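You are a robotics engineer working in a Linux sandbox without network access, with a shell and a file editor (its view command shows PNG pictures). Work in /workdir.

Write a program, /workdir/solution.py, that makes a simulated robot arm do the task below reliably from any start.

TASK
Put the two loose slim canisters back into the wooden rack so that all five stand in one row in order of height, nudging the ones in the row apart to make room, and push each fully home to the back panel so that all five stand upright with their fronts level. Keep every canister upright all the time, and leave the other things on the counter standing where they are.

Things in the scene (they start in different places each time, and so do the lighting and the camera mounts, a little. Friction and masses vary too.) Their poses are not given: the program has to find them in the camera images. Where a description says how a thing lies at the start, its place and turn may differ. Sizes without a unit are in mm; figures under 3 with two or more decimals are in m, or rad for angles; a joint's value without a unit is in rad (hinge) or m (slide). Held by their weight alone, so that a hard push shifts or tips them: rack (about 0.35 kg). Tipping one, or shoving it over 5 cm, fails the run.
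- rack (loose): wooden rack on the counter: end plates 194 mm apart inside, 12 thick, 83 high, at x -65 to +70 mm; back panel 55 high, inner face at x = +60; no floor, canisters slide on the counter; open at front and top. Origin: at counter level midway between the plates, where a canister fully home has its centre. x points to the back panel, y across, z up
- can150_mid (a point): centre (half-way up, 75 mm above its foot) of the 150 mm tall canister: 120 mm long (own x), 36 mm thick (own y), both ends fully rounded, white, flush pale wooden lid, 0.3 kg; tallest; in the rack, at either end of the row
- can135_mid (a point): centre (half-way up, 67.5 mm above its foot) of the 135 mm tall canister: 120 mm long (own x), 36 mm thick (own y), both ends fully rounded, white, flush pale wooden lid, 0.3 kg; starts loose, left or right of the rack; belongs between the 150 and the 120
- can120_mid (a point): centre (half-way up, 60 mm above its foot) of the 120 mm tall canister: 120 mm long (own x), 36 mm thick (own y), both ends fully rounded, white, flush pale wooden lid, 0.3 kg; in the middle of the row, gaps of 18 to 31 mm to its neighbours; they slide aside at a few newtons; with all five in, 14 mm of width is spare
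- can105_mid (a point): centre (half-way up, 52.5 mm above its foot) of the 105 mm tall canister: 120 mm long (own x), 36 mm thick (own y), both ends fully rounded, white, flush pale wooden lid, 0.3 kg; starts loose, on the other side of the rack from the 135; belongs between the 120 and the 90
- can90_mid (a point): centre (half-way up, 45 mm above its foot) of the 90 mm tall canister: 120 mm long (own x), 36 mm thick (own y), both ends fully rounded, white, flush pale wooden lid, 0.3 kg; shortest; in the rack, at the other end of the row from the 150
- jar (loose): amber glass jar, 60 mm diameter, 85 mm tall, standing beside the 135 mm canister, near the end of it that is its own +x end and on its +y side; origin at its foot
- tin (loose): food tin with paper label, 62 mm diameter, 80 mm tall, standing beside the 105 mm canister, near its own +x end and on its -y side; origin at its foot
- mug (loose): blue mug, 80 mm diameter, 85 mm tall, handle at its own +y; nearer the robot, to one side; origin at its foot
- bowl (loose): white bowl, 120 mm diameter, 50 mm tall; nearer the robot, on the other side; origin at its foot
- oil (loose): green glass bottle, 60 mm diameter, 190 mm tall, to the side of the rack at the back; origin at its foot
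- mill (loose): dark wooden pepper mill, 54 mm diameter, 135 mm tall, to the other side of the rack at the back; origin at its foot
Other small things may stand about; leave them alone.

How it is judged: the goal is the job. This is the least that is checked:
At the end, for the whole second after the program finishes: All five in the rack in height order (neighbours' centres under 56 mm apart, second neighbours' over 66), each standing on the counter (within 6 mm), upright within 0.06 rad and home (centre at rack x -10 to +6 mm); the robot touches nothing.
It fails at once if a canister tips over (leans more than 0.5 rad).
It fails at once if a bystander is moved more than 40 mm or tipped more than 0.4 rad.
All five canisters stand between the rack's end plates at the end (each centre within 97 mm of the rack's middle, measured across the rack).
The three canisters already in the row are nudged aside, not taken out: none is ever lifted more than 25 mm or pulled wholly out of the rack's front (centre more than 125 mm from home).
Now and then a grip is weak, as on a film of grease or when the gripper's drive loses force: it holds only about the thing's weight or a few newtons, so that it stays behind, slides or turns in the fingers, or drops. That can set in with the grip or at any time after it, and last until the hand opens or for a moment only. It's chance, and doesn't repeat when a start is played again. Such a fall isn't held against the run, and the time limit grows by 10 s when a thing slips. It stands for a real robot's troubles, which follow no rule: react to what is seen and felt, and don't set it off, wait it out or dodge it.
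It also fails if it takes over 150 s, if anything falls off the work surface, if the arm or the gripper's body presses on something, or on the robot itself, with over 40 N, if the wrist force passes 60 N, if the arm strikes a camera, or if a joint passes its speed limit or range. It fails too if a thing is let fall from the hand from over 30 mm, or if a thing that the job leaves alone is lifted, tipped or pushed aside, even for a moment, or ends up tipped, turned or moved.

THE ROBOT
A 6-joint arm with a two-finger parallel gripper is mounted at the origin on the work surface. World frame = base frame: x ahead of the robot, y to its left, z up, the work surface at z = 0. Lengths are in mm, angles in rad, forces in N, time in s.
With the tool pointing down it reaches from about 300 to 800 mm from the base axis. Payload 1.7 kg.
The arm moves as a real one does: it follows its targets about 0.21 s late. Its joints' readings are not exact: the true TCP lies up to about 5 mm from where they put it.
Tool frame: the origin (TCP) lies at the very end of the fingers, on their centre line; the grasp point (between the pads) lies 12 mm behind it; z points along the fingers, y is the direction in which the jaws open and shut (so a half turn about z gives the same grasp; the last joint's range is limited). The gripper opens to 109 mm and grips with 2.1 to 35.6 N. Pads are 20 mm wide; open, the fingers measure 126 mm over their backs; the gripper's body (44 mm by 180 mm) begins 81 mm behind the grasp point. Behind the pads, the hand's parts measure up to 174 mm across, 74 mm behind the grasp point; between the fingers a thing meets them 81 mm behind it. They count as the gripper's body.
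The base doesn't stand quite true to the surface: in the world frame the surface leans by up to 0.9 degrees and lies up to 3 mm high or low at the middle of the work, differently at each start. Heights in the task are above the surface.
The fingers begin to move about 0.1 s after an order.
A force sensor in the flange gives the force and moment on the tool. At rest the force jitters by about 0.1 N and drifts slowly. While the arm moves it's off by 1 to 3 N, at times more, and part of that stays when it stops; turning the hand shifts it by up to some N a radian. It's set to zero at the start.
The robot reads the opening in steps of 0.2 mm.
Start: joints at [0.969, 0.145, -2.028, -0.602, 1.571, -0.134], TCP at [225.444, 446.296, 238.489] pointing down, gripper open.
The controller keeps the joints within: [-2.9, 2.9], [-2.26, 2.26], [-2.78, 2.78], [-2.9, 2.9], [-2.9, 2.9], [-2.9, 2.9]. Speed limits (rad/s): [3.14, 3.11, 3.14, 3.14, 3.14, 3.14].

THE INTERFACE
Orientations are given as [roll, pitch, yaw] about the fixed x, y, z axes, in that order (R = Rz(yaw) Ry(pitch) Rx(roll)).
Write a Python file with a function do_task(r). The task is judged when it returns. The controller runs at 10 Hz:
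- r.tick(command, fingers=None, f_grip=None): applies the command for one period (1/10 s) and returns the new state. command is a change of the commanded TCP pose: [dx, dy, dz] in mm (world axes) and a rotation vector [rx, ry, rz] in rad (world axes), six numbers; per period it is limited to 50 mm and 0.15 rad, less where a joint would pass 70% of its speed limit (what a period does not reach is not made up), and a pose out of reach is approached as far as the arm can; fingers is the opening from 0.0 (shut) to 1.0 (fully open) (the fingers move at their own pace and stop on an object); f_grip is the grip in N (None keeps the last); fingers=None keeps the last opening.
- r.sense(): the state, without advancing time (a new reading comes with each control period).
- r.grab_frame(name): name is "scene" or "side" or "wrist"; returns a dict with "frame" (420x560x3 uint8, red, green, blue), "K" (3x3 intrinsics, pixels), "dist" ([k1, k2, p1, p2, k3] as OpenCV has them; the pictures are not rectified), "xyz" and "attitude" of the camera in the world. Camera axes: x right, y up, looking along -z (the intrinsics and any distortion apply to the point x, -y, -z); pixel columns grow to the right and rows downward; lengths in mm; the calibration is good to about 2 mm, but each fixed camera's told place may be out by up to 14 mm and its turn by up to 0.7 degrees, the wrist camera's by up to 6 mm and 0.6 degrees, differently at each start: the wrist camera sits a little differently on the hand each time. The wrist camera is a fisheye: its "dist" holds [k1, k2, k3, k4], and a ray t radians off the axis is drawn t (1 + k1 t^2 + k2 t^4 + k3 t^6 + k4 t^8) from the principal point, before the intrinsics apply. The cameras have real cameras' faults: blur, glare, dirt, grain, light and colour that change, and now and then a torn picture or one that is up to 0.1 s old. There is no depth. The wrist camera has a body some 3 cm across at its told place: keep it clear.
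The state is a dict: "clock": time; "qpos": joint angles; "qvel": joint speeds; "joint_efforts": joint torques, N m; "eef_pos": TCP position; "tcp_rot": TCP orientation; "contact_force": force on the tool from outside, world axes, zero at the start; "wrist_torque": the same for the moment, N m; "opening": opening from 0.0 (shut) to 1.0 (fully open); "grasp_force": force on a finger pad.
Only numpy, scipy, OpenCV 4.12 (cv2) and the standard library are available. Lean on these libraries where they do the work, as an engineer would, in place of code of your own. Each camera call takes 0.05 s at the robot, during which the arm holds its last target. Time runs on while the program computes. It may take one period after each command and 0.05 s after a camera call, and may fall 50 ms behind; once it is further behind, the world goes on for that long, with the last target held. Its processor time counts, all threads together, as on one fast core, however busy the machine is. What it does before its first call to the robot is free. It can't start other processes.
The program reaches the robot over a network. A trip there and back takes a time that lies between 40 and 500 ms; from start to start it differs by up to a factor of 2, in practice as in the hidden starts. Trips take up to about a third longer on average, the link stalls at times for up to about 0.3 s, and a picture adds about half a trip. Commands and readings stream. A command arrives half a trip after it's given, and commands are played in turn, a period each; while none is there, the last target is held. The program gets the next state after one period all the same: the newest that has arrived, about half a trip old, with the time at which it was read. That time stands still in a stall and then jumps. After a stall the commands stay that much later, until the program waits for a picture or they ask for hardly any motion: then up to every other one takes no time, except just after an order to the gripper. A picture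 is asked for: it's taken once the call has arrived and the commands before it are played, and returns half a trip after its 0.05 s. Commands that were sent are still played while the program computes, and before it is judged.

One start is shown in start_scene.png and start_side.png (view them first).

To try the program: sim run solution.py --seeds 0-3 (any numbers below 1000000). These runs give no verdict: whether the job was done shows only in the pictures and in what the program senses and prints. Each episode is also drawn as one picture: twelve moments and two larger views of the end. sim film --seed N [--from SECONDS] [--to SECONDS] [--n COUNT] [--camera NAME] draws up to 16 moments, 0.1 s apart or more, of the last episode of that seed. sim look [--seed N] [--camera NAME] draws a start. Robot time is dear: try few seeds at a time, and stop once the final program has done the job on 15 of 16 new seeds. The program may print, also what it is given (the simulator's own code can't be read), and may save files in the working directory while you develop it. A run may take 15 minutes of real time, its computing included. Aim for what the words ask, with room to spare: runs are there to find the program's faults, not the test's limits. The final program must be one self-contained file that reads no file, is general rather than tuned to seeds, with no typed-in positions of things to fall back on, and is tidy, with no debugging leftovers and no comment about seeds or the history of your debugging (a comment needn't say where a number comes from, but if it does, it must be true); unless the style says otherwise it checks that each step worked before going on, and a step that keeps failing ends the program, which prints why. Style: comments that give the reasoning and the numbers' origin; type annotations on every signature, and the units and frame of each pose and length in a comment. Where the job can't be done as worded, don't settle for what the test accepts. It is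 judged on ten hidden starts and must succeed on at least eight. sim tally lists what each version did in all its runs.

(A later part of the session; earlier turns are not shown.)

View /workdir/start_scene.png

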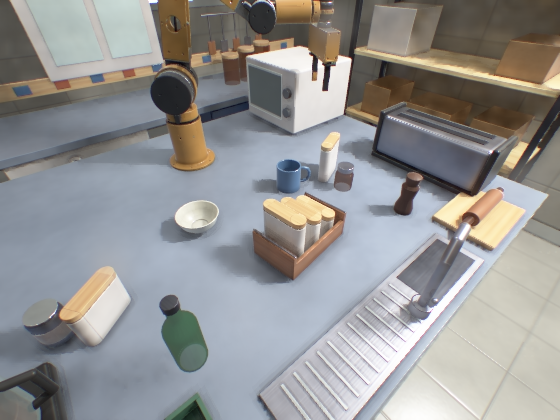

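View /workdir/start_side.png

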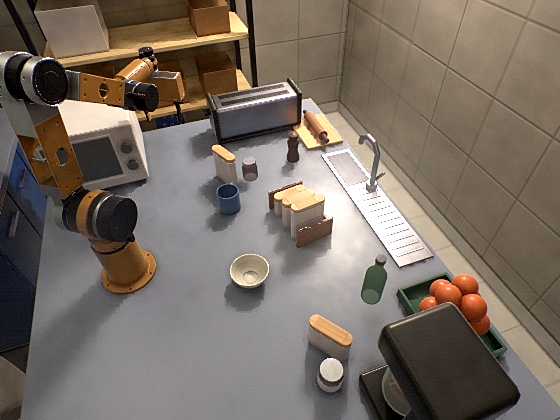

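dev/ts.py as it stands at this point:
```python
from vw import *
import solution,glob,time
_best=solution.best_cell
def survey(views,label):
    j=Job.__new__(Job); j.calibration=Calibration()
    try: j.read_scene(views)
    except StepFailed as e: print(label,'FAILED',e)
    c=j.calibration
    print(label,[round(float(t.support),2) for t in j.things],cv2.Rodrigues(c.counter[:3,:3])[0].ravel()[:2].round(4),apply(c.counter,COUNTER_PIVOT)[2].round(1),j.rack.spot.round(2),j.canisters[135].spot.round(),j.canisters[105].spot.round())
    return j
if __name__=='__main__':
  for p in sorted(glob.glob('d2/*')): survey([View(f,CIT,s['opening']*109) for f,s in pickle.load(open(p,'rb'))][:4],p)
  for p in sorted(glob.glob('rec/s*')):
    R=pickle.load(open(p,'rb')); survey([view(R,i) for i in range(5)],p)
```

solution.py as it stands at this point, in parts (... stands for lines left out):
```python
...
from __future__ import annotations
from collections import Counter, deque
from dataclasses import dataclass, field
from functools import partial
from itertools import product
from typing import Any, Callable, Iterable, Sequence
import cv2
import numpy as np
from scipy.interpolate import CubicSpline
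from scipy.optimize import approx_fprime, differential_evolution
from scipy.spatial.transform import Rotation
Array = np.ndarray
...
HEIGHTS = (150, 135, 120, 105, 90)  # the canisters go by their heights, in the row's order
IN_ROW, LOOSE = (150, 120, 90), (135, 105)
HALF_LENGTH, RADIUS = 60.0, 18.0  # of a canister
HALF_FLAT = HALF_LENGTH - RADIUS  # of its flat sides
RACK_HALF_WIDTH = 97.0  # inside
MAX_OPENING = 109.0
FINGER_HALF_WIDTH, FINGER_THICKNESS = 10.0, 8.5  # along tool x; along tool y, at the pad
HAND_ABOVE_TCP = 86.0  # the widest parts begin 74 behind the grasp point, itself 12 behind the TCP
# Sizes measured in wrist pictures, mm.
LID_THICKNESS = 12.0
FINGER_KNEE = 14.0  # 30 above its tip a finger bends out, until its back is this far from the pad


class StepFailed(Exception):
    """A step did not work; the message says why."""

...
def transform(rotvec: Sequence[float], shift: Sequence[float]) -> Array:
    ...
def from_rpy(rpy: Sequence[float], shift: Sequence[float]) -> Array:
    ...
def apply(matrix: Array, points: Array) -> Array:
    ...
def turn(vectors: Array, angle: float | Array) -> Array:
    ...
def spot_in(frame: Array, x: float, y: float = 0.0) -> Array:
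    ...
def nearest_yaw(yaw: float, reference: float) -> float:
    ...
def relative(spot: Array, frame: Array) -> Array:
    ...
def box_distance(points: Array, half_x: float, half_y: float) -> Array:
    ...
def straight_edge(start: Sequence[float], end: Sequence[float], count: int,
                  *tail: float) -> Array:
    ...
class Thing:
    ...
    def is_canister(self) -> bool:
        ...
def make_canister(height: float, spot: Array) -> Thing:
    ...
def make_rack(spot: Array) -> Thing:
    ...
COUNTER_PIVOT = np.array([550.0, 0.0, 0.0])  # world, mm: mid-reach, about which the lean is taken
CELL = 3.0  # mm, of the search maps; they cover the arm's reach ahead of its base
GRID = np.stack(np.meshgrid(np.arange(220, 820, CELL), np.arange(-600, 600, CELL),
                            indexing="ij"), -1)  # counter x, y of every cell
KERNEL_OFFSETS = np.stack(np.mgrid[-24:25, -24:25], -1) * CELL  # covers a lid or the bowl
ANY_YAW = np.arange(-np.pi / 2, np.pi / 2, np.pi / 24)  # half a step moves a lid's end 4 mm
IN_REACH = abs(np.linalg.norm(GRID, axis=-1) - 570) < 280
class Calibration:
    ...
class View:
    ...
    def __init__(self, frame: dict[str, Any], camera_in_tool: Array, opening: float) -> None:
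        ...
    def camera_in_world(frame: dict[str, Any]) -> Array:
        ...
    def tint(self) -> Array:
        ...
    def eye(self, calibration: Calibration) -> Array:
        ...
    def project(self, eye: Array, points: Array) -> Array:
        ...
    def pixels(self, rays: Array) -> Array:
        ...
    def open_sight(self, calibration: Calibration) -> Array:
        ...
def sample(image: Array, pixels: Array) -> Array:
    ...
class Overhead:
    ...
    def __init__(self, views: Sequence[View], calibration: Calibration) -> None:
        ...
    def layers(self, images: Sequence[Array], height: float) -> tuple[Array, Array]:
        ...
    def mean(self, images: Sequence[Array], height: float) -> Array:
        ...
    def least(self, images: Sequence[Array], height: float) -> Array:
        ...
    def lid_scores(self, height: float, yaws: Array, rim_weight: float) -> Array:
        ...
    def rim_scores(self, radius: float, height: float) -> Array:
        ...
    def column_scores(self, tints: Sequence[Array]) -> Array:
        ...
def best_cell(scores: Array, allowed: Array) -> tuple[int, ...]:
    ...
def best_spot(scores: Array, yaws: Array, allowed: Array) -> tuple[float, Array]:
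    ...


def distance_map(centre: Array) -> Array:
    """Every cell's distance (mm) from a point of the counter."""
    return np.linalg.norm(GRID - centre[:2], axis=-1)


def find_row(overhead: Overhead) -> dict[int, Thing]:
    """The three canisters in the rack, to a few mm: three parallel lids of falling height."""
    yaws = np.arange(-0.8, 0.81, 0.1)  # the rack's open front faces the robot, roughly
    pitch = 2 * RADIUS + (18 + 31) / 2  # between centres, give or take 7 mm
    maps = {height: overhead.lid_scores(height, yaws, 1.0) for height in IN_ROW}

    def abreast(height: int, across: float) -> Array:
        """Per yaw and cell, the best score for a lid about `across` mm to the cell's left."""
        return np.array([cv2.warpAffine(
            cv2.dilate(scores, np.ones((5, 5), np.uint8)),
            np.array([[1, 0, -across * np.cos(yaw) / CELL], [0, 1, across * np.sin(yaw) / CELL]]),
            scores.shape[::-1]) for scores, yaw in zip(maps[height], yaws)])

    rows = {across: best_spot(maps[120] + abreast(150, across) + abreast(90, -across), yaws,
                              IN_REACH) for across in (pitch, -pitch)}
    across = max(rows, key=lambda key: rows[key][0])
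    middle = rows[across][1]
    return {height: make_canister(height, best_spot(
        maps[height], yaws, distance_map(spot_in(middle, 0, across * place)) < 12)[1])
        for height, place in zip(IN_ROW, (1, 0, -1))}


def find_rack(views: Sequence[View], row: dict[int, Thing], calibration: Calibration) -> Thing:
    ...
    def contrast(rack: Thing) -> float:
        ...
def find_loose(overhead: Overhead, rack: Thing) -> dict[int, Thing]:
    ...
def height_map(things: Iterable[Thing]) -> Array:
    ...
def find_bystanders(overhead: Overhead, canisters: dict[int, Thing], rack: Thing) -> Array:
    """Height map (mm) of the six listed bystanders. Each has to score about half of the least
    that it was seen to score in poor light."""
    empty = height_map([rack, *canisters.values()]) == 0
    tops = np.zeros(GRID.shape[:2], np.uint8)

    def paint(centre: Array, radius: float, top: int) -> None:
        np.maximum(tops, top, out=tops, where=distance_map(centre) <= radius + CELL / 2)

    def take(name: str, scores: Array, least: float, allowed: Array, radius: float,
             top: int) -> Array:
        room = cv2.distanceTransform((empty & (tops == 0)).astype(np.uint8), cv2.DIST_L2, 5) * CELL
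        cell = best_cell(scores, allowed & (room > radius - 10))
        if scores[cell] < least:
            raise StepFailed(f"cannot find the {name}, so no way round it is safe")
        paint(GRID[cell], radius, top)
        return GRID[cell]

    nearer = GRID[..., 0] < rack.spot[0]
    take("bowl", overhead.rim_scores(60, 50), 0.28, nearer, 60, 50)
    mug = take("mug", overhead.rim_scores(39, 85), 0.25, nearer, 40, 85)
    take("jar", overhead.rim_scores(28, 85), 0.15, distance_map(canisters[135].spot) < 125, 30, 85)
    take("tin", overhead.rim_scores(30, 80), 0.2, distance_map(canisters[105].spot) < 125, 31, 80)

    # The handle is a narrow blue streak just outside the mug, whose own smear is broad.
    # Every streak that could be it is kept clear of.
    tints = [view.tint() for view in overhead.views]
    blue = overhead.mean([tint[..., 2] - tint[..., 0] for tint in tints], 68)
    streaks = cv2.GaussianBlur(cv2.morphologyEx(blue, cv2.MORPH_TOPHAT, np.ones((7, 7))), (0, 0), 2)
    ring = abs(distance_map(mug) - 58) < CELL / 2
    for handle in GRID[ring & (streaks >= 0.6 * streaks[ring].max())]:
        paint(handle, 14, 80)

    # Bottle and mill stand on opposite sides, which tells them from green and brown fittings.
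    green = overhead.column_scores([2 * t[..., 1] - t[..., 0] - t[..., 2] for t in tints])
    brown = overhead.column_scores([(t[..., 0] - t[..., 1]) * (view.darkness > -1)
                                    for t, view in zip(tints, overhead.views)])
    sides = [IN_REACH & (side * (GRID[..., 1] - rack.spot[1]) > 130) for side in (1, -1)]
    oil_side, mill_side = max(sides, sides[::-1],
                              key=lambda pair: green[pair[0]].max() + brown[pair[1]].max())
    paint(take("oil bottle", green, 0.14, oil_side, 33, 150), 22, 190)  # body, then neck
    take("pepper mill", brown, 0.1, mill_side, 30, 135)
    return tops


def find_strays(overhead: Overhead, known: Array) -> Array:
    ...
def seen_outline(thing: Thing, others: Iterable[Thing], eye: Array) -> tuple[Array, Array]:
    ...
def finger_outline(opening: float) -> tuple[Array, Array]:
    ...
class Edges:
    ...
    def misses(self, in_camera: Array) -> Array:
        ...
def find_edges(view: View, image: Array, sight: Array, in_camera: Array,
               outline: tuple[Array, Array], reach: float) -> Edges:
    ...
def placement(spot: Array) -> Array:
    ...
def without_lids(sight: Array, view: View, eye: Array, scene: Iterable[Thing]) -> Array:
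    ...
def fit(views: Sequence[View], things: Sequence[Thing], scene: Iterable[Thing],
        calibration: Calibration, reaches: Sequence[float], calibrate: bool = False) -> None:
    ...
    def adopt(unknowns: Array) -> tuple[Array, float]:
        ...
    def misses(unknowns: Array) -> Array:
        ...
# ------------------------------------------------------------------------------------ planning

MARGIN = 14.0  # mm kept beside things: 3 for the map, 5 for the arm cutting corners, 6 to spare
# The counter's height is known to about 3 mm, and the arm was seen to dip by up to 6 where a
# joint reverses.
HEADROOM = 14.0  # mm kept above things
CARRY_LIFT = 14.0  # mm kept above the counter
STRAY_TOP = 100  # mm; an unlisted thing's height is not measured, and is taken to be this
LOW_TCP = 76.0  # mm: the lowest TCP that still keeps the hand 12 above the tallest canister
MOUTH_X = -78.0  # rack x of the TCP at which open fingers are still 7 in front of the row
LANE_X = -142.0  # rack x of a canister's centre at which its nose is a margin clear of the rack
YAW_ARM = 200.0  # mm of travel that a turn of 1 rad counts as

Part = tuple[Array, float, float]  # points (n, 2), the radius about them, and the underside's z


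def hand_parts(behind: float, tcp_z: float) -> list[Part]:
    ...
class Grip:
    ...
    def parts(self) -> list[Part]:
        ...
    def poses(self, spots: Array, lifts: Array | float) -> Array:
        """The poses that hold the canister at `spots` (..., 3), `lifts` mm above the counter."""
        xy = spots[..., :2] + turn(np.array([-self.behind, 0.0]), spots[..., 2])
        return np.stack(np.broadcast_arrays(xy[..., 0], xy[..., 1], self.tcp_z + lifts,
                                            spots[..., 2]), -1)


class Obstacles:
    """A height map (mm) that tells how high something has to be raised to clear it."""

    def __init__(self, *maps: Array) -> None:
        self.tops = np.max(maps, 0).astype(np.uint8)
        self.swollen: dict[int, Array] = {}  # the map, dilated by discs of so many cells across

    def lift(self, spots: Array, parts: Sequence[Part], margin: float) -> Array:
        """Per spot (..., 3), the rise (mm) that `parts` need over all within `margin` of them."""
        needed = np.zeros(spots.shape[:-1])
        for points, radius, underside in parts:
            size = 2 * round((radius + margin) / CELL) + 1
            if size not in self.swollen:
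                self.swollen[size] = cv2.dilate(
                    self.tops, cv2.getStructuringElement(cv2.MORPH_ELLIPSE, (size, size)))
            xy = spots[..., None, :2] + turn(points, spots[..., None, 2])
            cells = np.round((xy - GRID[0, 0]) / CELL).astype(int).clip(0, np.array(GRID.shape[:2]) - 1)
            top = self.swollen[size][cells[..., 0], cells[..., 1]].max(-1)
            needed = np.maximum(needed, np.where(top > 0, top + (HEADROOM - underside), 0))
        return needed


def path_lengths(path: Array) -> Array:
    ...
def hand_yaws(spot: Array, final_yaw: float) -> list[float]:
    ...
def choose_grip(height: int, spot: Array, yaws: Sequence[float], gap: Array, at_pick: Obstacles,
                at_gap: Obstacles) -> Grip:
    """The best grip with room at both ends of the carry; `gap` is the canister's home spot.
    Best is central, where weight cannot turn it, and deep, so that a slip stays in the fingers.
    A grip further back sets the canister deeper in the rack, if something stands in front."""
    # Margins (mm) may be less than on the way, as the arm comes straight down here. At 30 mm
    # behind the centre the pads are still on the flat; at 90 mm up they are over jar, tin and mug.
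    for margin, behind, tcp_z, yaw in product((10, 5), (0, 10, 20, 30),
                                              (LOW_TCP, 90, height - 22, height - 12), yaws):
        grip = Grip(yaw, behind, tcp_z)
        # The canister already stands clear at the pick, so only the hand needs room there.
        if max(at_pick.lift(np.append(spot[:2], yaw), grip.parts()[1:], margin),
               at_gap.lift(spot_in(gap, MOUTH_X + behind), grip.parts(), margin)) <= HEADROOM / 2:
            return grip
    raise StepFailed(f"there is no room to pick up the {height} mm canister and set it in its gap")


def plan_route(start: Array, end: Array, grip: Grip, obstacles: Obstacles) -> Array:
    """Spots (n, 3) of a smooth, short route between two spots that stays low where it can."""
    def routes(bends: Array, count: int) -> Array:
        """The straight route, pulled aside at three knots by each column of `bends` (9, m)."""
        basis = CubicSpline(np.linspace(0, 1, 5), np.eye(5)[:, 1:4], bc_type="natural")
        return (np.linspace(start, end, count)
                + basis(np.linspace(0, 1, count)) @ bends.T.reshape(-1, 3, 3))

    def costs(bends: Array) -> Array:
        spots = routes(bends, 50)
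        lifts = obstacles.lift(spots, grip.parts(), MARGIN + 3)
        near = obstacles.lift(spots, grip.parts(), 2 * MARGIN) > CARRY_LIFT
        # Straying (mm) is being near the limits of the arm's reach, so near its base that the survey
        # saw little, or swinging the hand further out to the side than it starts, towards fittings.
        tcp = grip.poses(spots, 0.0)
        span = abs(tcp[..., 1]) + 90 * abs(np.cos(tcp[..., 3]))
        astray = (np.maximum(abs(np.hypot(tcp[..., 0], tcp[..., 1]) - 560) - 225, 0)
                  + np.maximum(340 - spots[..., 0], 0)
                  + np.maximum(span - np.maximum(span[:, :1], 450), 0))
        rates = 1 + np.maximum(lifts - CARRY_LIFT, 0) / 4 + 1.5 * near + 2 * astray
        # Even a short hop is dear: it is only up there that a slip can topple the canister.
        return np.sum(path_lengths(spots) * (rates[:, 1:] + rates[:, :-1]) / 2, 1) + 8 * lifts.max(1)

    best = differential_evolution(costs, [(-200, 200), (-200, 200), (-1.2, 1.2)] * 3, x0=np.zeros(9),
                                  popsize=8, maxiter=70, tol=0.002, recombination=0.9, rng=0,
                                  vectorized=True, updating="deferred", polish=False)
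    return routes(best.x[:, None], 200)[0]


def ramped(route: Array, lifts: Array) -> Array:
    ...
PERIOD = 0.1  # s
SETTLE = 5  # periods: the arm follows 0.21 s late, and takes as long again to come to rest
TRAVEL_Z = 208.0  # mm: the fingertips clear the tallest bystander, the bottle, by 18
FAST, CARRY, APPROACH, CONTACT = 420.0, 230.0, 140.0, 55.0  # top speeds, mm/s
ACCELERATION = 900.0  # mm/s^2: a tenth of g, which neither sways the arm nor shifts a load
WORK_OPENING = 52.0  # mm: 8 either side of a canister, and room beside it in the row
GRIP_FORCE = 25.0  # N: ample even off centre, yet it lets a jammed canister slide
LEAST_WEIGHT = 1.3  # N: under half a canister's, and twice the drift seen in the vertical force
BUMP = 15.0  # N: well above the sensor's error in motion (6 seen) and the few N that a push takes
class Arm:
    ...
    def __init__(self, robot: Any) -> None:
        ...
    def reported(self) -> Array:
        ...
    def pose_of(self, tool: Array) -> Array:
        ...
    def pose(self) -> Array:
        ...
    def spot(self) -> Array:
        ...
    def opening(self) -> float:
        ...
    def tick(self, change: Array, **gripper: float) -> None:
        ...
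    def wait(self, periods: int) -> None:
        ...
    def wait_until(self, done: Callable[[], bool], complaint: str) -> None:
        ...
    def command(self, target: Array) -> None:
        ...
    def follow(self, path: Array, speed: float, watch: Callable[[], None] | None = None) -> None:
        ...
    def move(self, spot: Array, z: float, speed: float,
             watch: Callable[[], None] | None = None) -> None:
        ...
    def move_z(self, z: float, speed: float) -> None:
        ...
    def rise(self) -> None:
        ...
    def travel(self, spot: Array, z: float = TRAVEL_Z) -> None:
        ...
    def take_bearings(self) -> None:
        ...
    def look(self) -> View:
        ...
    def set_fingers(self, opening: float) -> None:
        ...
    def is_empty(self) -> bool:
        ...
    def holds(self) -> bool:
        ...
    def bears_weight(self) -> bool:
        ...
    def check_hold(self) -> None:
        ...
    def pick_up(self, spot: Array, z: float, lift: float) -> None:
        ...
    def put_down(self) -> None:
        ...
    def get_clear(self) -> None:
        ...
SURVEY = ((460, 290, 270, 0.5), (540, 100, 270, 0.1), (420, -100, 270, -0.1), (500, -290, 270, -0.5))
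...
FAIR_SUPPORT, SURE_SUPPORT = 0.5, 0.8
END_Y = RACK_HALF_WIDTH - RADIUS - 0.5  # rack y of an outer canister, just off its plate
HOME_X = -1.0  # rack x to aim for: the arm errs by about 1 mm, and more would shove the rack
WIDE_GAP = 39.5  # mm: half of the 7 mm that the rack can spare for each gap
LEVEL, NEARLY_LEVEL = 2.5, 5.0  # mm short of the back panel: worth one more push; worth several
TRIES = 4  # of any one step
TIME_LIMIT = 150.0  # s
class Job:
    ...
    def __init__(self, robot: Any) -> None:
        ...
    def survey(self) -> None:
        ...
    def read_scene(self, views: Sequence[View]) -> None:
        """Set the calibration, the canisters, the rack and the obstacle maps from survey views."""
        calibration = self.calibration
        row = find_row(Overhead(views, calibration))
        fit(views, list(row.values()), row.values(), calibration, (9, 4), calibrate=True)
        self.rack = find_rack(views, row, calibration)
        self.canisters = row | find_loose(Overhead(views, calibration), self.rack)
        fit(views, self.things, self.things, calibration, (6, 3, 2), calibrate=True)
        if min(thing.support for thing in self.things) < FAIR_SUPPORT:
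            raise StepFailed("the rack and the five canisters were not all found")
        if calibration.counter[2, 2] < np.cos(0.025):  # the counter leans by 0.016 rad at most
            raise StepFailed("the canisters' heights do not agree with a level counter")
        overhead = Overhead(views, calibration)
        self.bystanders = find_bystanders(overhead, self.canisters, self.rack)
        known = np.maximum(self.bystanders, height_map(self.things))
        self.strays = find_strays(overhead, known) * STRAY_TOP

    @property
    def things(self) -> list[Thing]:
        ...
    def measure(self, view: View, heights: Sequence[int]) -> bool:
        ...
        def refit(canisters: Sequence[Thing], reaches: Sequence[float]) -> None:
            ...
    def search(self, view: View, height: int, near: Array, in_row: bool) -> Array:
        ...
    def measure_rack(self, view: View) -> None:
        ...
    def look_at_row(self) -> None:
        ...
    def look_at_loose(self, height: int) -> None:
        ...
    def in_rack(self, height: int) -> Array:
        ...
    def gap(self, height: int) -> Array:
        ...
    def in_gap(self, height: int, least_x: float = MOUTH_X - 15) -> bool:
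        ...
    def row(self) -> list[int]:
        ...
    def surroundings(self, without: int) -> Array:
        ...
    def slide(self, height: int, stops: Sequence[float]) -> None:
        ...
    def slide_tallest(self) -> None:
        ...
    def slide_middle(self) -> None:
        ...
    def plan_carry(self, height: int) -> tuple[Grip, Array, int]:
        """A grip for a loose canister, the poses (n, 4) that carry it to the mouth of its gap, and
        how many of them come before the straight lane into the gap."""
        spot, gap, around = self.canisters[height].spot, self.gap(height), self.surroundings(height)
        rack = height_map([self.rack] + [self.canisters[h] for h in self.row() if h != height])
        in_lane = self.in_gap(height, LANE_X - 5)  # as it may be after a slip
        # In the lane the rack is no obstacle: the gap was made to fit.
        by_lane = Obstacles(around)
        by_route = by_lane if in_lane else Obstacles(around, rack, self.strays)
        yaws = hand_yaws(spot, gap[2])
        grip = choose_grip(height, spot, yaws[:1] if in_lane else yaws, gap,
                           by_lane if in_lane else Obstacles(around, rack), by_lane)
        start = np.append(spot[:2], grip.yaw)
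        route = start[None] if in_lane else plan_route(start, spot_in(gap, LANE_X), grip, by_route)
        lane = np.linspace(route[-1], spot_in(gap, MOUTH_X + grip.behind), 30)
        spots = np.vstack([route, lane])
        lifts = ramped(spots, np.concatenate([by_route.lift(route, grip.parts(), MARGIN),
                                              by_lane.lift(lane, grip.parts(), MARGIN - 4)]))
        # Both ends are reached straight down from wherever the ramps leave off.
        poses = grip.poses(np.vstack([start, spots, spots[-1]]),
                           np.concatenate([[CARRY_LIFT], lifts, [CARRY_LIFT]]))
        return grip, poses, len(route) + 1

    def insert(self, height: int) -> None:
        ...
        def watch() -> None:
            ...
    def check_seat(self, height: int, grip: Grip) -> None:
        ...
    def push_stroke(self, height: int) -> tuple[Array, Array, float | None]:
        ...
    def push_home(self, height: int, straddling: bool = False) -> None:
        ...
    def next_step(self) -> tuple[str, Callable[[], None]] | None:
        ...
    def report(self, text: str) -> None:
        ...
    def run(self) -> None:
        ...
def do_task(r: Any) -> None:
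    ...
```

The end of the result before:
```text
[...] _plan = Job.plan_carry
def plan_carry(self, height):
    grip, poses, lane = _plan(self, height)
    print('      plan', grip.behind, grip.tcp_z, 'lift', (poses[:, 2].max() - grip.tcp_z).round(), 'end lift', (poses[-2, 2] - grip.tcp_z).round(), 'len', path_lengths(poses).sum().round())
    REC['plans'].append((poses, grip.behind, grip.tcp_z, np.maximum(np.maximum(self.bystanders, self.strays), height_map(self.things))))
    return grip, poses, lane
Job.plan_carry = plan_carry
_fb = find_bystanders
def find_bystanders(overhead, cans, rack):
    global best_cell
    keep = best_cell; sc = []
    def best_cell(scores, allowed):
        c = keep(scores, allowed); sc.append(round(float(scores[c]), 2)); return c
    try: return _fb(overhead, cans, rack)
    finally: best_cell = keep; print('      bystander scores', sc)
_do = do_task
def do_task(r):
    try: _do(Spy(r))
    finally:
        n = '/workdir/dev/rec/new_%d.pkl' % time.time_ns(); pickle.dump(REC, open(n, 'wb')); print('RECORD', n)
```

```bash
cd /workdir/dev && cat vw.py && cat > tn.py <<'E'
from ts import *
import pickle
print(CIT.round(3))
ims=[]; out={}
for p in sorted(glob.glob('rec/s*')):
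    R=pickle.load(open(p,'rb')); j=survey([view(R,i) for i in range(5)],p)
    print('     ',j.canisters[135].spot.round(2),j.canisters[105].spot.round(2))
    tops=np.maximum(np.maximum(j.bystanders,j.strays),height_map(j.things)).astype(np.uint8)
    im=np.dstack([tops]*3); im[j.strays>0]=(0,0,200)
    im=np.ascontiguousarray(im[::-1,::-1]); cv2.putText(im,p[4:-4],(150,190),0,0.6,(0,255,0)); ims.append(cv2.copyMakeBorder(im,1,1,1,1,0,value=(255,255,0)))
cv2.imwrite('t.png',np.vstack([np.hstack(ims[i:i+3]) for i in range(0,15,3)]))
E
python tn.py
```

View /workdir/dev/t.png

```text
import sys,pickle,numpy as np,cv2
sys.path.insert(0,'/workdir')
from solution import *
np.set_printoptions(suppress=True,linewidth=170)
CIT=from_rpy([2.8843,-0.0001,1.5715],[72.02,6.79,-162.64])@np.diag([1.,-1,-1,1])
def rec(seed): return pickle.load(open(f'/workdir/dev/rec/s{seed}.pkl','rb'))
def view(R,i): f,s=R['frames'][i]; return View(f,CIT,s['opening']*109)
def state(R,i):
    d={}
    for _,th,m,c in [f for f in R['fits'] if f[0]==i]: d.update({h:s for h,s,_ in th})
    return [make_rack(s) if h==55 else make_canister(h,s) for h,s in d.items()],Calibration(m,c)
def draw(v,things,cal,box=(150,40,410,270),k=3,feat=False):
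    im=np.dstack([np.clip(v.wood*250+60,0,255)]*3).astype(np.uint8) if feat else np.clip(v.colour*(120/np.median(v.grey[50:280,100:460])),0,255).astype(np.uint8)
    im=cv2.resize(im,None,fx=k,fy=k,interpolation=cv2.INTER_CUBIC); eye=v.eye(cal)
    for t in things:
        P,n=seen_outline(t,things,eye)
        for p in v.project(eye,apply(placement(t.spot),P)): cv2.circle(im,tuple(np.round(((p+.5)*k-.5)*8).astype(int).tolist()),7,(255,0,0) if len(t.solids)==1 else (0,255,0),-1,cv2.LINE_AA,3)
    return im[box[1]*k:box[3]*k,box[0]*k:box[2]*k]
if __name__=='__main__':
    R=rec(sys.argv[1]); rows=[]
    for i in map(int,sys.argv[2:]):
        v=view(R,i); rows.append(np.hstack([draw(v,*state(R,i),feat=f) for f in (0,1)]))
    cv2.imwrite('t.png',np.vstack(rows)[...,::-1])
[[  -0.001   -0.967   -0.254   72.02 ]
 [   1.      -0.001   -0.       6.79 ]
 [   0.      -0.254    0.967 -162.64 ]
 [   0.       0.       0.       1.   ]]
rec/s100.pkl [1.0, 0.95, 0.96, 1.0, 1.0, 1.0] [-0.0006  0.0028] 0.1 [568.39 -25.74  -0.2 ] [ 380. -331.   -1.] [553. 381.   0.]
      [ 379.78 -331.07   -0.97] [552.99 380.7    0.1 ]
rec/s101.pkl [0.96, 1.0, 1.0, 0.97, 1.0, 1.0] [-0.0068 -0.0114] 0.6 [590.67   8.3    0.05] [426. 276.  -0.] [ 394. -276.   -0.]
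      [425.78 276.42  -0.4 ] [ 393.88 -276.15   -0.43]
rec/s102.pkl [0.82, 0.93, 0.99, 0.93, 0.67, 1.0] [0.0062 0.001 ] -0.2 [620.94  83.59  -0.08] [ 378. -271.   -0.] [437. 376.  -1.]
      [ 378.31 -271.28   -0.49] [437.3  375.78  -1.41]
rec/s103.pkl [0.93, 1.0, 1.0, 1.0, 0.67, 1.0] [-0.0015 -0.0025] -0.6 [646.54 -33.93   0.16] [ 394. -193.    0.] [471. 368.  -1.]
      [ 393.64 -193.41    0.18] [471.43 368.02  -0.9 ]
rec/s104.pkl [0.94, 0.99, 1.0, 0.95, 0.98, 1.0] [0.0058 0.0034] 0.4 [648.02 -17.4   -0.16] [ 503. -255.   -1.] [587. 337.  -0.]
      [ 502.98 -255.39   -0.88] [587.23 336.62  -0.35]
rec/s105.pkl [0.89, 0.99, 0.95, 0.83, 1.0, 1.0] [-0.0019  0.0008] 3.9 [606.32 177.19   0.01] [ 541. -322.   -1.] [426. 273.  -2.]
      [ 540.73 -322.14   -1.25] [425.75 273.35  -1.53]
rec/s106.pkl [0.94, 0.94, 1.0, 1.0, 1.0, 1.0] [ 0.0068 -0.007 ] 1.9 [692.26 -89.45  -0.01] [ 492. -185.    1.] [435. 413.  -1.]
      [ 492.47 -184.94    0.59] [434.78 413.27  -1.04]
rec/s107.pkl [0.96, 0.98, 0.95, 0.96, 1.0, 0.99] [-0.0043  0.0018] 0.3 [594.58 -24.11   0.11] [585. 273.   1.] [ 455. -502.   -0.]
      [585.27 272.76   1.28] [ 455.12 -501.75   -0.36]
rec/s11.pkl [0.99, 0.94, 0.89, 0.83, 1.0, 1.0] [-0.0048 -0.0071] -1.4 [ 571.11 -110.76   -0.2 ] [427. 278.   1.] [ 417. -478.    1.]
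      [427.36 277.84   1.44] [ 416.78 -478.33    1.25]
rec/s16.pkl [0.91, 0.96, 0.89, 0.95, 1.0, 1.0] [-0.0056 -0.0017] 3.1 [578.18 -78.65  -0.06] [453. 373.   1.] [ 575. -315.    0.]
      [453.24 373.38   0.91] [ 574.59 -315.08    0.41]
rec/s21.pkl [0.98, 0.99, 1.0, 0.94, 1.0, 0.94] [-0.0079  0.0102] 5.0 [627.5   96.88  -0.18] [574. 366.  -0.] [ 453. -478.   -1.]
      [573.64 365.79  -0.19] [ 452.53 -477.56   -1.13]
rec/s26.pkl [0.91, 1.0, 0.99, 1.0, 0.99, 1.0] [-0.0041 -0.0006] -1.0 [602.15 -32.94   0.1 ] [470. 452.  -1.] [ 440. -455.    0.]
      [470.49 451.98  -0.92] [ 440.04 -455.35    0.03]
rec/s3.pkl [0.98, 0.97, 0.98, 0.96, 0.99, 1.0] [ 0.0028 -0.004 ] -0.8 [ 574.61 -113.82    0.04] [475. 303.  -1.] [ 473. -429.    1.]
      [474.91 303.26  -1.4 ] [ 473.43 -429.07    0.79]
rec/s31.pkl [0.93, 1.0, 1.0, 1.0, 1.0, 1.0] [ 0.0033 -0.0119] 3.1 [655.13 -31.21  -0.01] [507. 321.  -1.] [ 511. -408.    1.]
      [507.21 321.33  -1.16] [ 511.43 -407.82    0.93]
rec/s33.pkl [0.95, 0.93, 1.0, 0.97, 1.0, 1.0] [-0.004   0.0057] 0.8 [676.2  133.49  -0.1 ] [ 489. -277.   -1.] [548. 396.   1.]
      [ 488.61 -277.2    -0.92] [547.88 396.19   1.48]
```

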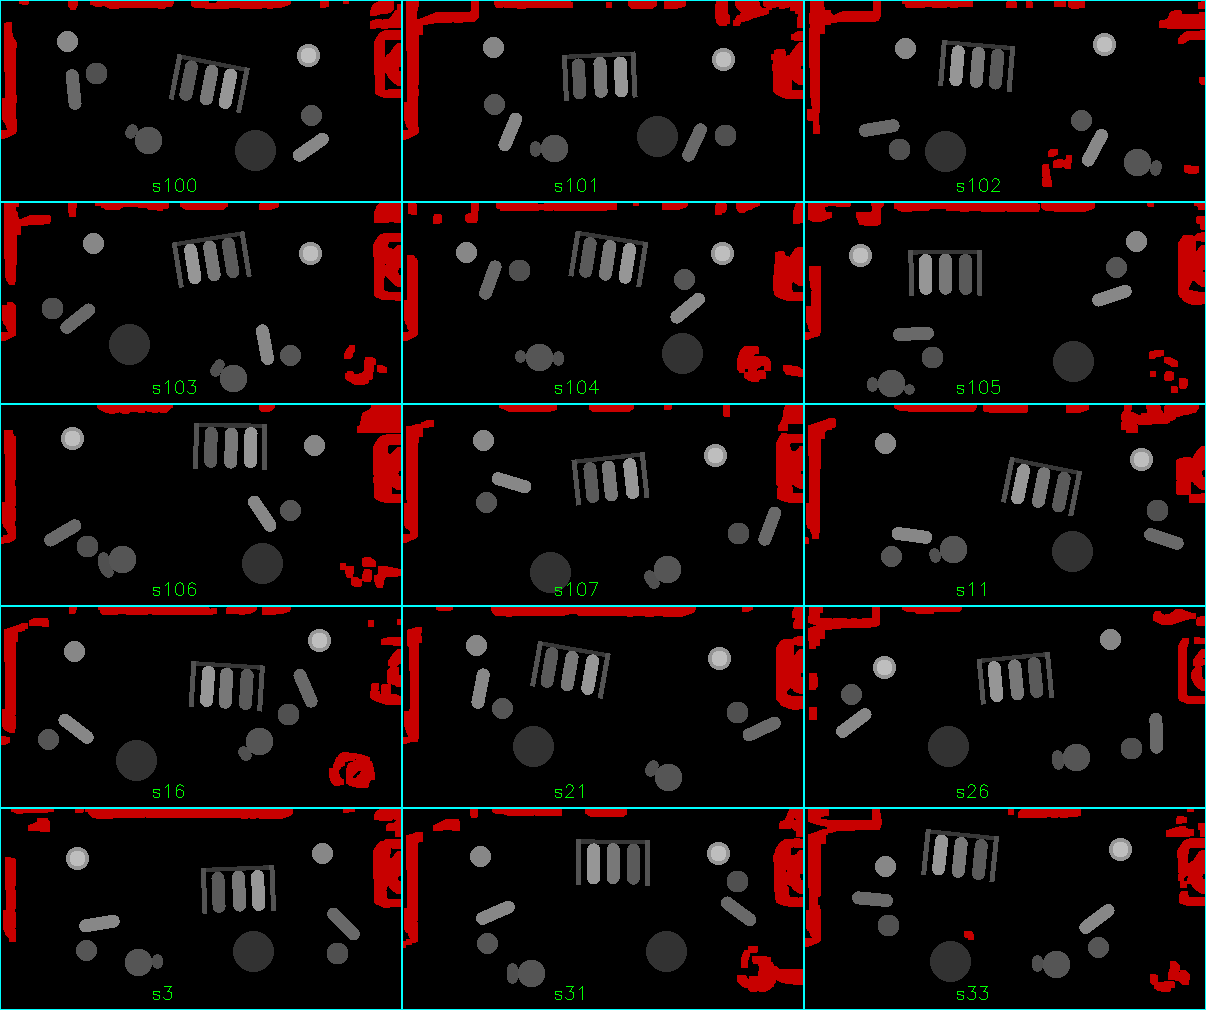

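```bash
cd /workdir && cp solution.py dev/solution_v4.py && python - <<'E'
s=open('solution.py').read()
def rep(a,b):
    global s
    assert s.count(a)==1,(s.count(a),a)
    s=s.replace(a,b)
rep('''    """Height map (mm) of the six listed bystanders. Each has to score about half of the least
    that it was seen to score in poor light."""''','''    """Height map (mm) of the six listed bystanders. Each has to reach a score that lies below
    the least it was seen to score in poor light."""''')
rep('''STRAY_TOP = 100  # mm; an unlisted thing's height is not measured, and is taken to be this
''','''STRAY_TOP = 100  # mm; an unlisted thing's height is not measured, and is taken to be this
FITTING_REACH = 680.0  # mm from the base: an unlisted thing further out may be a tall appliance
''')
rep('''class Obstacles:
    """A height map''','''def values_at(values: Array, spots: Array, points: Array) -> Array:
    """A map's values (..., n) under points (n, 2) given in the axes of each of `spots` (..., 3)."""
    xy = spots[..., None, :2] + turn(points, spots[..., None, 2])
    cells = np.round((xy - GRID[0, 0]) / CELL).astype(int).clip(0, np.array(GRID.shape[:2]) - 1)
    return values[cells[..., 0], cells[..., 1]]


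class Fittings:
    """The unlisted things at the edge of the reach, which even the hand's body cannot pass over."""

    def __init__(self, strays: Array) -> None:
        """strays: a boolean map of all that is unlisted."""
        self.distances = distances_to(strays & (distance_map(np.zeros(2)) > FITTING_REACH))

    def crowding(self, spots: Array, grip: Grip, margin: float) -> Array:
        """Per spot (..., 3) of the canister, how far (mm) hand or camera come within `margin`."""
        body, radius, _ = grip.parts()[-1]
        points = np.vstack([body, [CAMERA_AHEAD - grip.behind, 0]])
        return np.maximum(radius + margin - values_at(self.distances, spots, points).min(-1), 0)


class Obstacles:
    """A height map''')
rep('''            xy = spots[..., None, :2] + turn(points, spots[..., None, 2])
            cells = np.round((xy - GRID[0, 0]) / CELL).astype(int).clip(0, np.array(GRID.shape[:2]) - 1)
            top = self.swollen[size][cells[..., 0], cells[..., 1]].max(-1)
''','''            top = values_at(self.swollen[size], spots, points).max(-1)
''')
rep('''HAND_ABOVE_TCP = 86.0  # the widest parts begin 74 behind the grasp point, itself 12 behind the TCP
''','''HAND_ABOVE_TCP = 86.0  # the widest parts begin 74 behind the grasp point, itself 12 behind the TCP
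CAMERA_AHEAD = 72.0  # tool x of the wrist camera, as the robot tells it
''')
rep('''def find_row(overhead''','''def distances_to(cells: Array) -> Array:
    """Every cell's distance (mm) from the nearest cell that is set in a boolean map."""
    return cv2.distanceTransform((~cells).astype(np.uint8), cv2.DIST_L2, 5).astype(float) * CELL


def find_row(overhead''')
rep('''    empty = height_map([rack, *canisters.values()]) == 0
''','''    taken = height_map([rack, *canisters.values()]) > 0
''')
rep('''        room = cv2.distanceTransform((empty & (tops == 0)).astype(np.uint8), cv2.DIST_L2, 5) * CELL
        cell = best_cell(scores, allowed & (room > radius - 10))
''','''        cell = best_cell(scores, allowed & (distances_to(taken | (tops > 0)) > radius - 10))
''')
rep('''                at_gap: Obstacles) -> Grip:''','''                at_gap: Obstacles, fittings: Fittings) -> Grip:''')
rep('''    for margin, behind, tcp_z, yaw in product((10, 5), (0, 10, 20, 30),
                                              (LOW_TCP, 90, height - 22, height - 12), yaws):
        grip = Grip(yaw, behind, tcp_z)
        # The canister already stands clear at the pick, so only the hand needs room there.
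        if max(at_pick.lift(np.append(spot[:2], yaw), grip.parts()[1:], margin),
               at_gap.lift(spot_in(gap, MOUTH_X + behind), grip.parts(), margin)) <= HEADROOM / 2:
            return grip
    raise StepFailed(f"there is no room to pick up the {height} mm canister and set it in its gap")
''','''    best, least_crowding = None, np.inf
    for margin, behind, tcp_z, yaw in product((10, 5), (0, 10, 20, 30),
                                              (LOW_TCP, 90, height - 22, height - 12), yaws):
        grip, start = Grip(yaw, behind, tcp_z), np.append(spot[:2], yaw)
        # The canister already stands clear at the pick, so only the hand needs room there.
        if max(at_pick.lift(start, grip.parts()[1:], margin),
               at_gap.lift(spot_in(gap, MOUTH_X + behind), grip.parts(), margin)) <= HEADROOM / 2:
            # Fittings are mapped larger than they are, so they rank the grips but rule none out.
            crowding = fittings.crowding(start, grip, MARGIN)
            if crowding < least_crowding - CELL:
                best, least_crowding = grip, crowding
            if least_crowding <= CELL:
                break
    if best is None:
        raise StepFailed(f"there is no room to take the {height} mm canister to its gap")
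    return best
''')
rep('''def plan_route(start: Array, end: Array, grip: Grip, obstacles: Obstacles) -> Array:''','''def plan_route(start: Array, end: Array, grip: Grip, obstacles: Obstacles,
               fittings: Fittings) -> Array:''')
rep('''        # saw little, or swinging the hand further out to the side than it starts, towards fittings.
''','''        # saw little, near a fitting, or further out to the side than at the start, where the survey
        # may have missed one.
''')
rep('''                  + np.maximum(340 - spots[..., 0], 0)
''','''                  + np.maximum(340 - spots[..., 0], 0)
                  + fittings.crowding(spots, grip, 2 * MARGIN)
''')
rep('''        self.strays = find_strays(overhead, known) * STRAY_TOP
''','''        strays = find_strays(overhead, known)
        self.strays, self.fittings = strays * STRAY_TOP, Fittings(strays)
''')
rep('''by_lane if in_lane else Obstacles(around, rack), by_lane)''','''by_lane if in_lane else Obstacles(around, rack), by_lane, self.fittings)''')
rep('''        route = start[None] if in_lane else plan_route(start, spot_in(gap, LANE_X), grip, by_route)
''','''        route = (start[None] if in_lane
                 else plan_route(start, spot_in(gap, LANE_X), grip, by_route, self.fittings))
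''')
open('solution.py','w').write(s)
E
cat > dev/tn2.py <<'E'
from ts import *
import pickle,io,contextlib
ims=[]
for p in sorted(glob.glob('rec/s*')):
    R=pickle.load(open(p,'rb'))
    with contextlib.redirect_stdout(io.StringIO()): j=survey([view(R,i) for i in range(5)],p)
    ts=np.sign(j.in_rack(150)[1])
    for h,y in ((150,END_Y),(120,0),(90,-END_Y)): j.canisters[h].spot=spot_in(j.rack.spot,0,ts*y)
    tops=np.maximum(np.maximum(j.bystanders,j.strays),height_map(j.things)).astype(np.uint8)
    im=np.dstack([tops]*3); im[j.strays>0]=(0,0,120); im=cv2.resize(im,None,fx=1.5,fy=1.5,interpolation=0)
    px=lambda p:(((p[:2]-GRID[0,0])/CELL*1.5)[::-1]).astype(int).tolist()
    front=spot_in(j.rack.spot,LANE_X); line=p[4:-4]
    for h in sorted(LOOSE,key=lambda h:np.linalg.norm(j.canisters[h].spot[:2]-front[:2])):
        t=time.process_time(); g,poses,lane=j.plan_carry(h); t=time.process_time()-t
        sp=np.array([spot_in(q[[0,1,3]],g.behind) for q in poses])
        line+='  | %d behind %d z %d lift %3.0f len %4.0f room %3.0f/%3.0f %.1fs'%(h,g.behind,g.tcp_z,poses[:,2].max()-g.tcp_z,path_lengths(poses).sum(),200-j.fittings.crowding(sp[0],g,200),200-j.fittings.crowding(sp,g,200).max(),t)
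        for c,q in zip(sp[::12],poses[::12,[0,1,3]]):
            cv2.line(im,px(spot_in(c,-60)),px(spot_in(c,60)),(0,255,0)); cv2.line(im,px(spot_in(q,0,-90)),px(spot_in(q,0,90)),(255,120,0))
        j.canisters[h].spot=j.gap(h)
    print(line)
    im=np.ascontiguousarray(im[::-1,::-1]); cv2.putText(im,p[4:-4],(250,290),0,0.6,(0,255,255)); ims.append(cv2.copyMakeBorder(im,1,1,1,1,0,value=(255,255,0)))
cv2.imwrite('t.png',np.vstack([np.hstack(ims[i:i+3]) for i in range(0,15,3)]))
E
cd dev && python tn2.py
```

View /workdir/dev/t.png

```text
s100  | 135 behind 0 z 76 lift  64 len  558 room 152/152 1.5s  | 105 behind 0 z 76 lift 104 len  647 room  73/ 71 1.5s
s101  | 135 behind 0 z 76 lift  21 len  755 room 185/185 1.6s  | 105 behind 0 z 76 lift  64 len  568 room 196/194 1.6s
s102  | 105 behind 0 z 76 lift  14 len  563 room 140/137 1.6s  | 135 behind 0 z 76 lift  64 len  962 room 200/125 1.5s
s103  | 135 behind 0 z 76 lift  14 len  270 room 200/137 0.9s  | 105 behind 0 z 76 lift  14 len  668 room 117/117 1.1s
s104  | 135 behind 0 z 76 lift  14 len  360 room 174/136 1.2s  | 105 behind 0 z 76 lift  14 len  423 room  95/ 94 1.1s
s105  | 105 behind 0 z 76 lift  14 len  413 room 200/165 1.5s  | 135 behind 0 z 76 lift  14 len  679 room 104/104 1.5s
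s106  | 135 behind 0 z 76 lift  14 len  214 room 200/ 97 1.5s  | 105 behind 0 z 76 lift  14 len  613 room  77/ 77 1.4s
s107  | 135 behind 0 z 76 lift  14 len  531 room 116/116 1.6s  | 105 behind 30 z 76 lift  94 len  839 room  16/ 16 1.6s
s11  | 135 behind 0 z 76 lift  14 len  559 room 200/195 1.6s  | 105 behind 0 z 76 lift  64 len  665 room  40/ 40 1.6s
s16  | 105 behind 0 z 76 lift 104 len  547 room 108/ 83 1.6s  | 135 behind 0 z 76 lift  14 len  536 room  98/ 98 1.7s
s21  | 135 behind 0 z 76 lift 104 len  763 room  89/ 52 1.6s  | 105 behind 10 z 76 lift  64 len  895 room  15/ 15 1.6s
s26  | 105 behind 0 z 76 lift  14 len  634 room  47/ 27 1.6s  | 135 behind 0 z 76 lift  14 len  781 room  43/ 43 1.6s
s3  | 105 behind 0 z 76 lift  64 len  559 room  17/ 16 1.5s  | 135 behind 30 z 76 lift  64 len  815 room 182/182 1.6s
s31  | 135 behind 0 z 76 lift  14 len  454 room 167/119 1.6s  | 105 behind 0 z 76 lift  14 len  554 room  39/ 39 1.6s
s33  | 105 behind 0 z 76 lift  14 len  510 room 110/101 1.6s  | 135 behind 0 z 76 lift  14 len  630 room 162/161 1.6s
```

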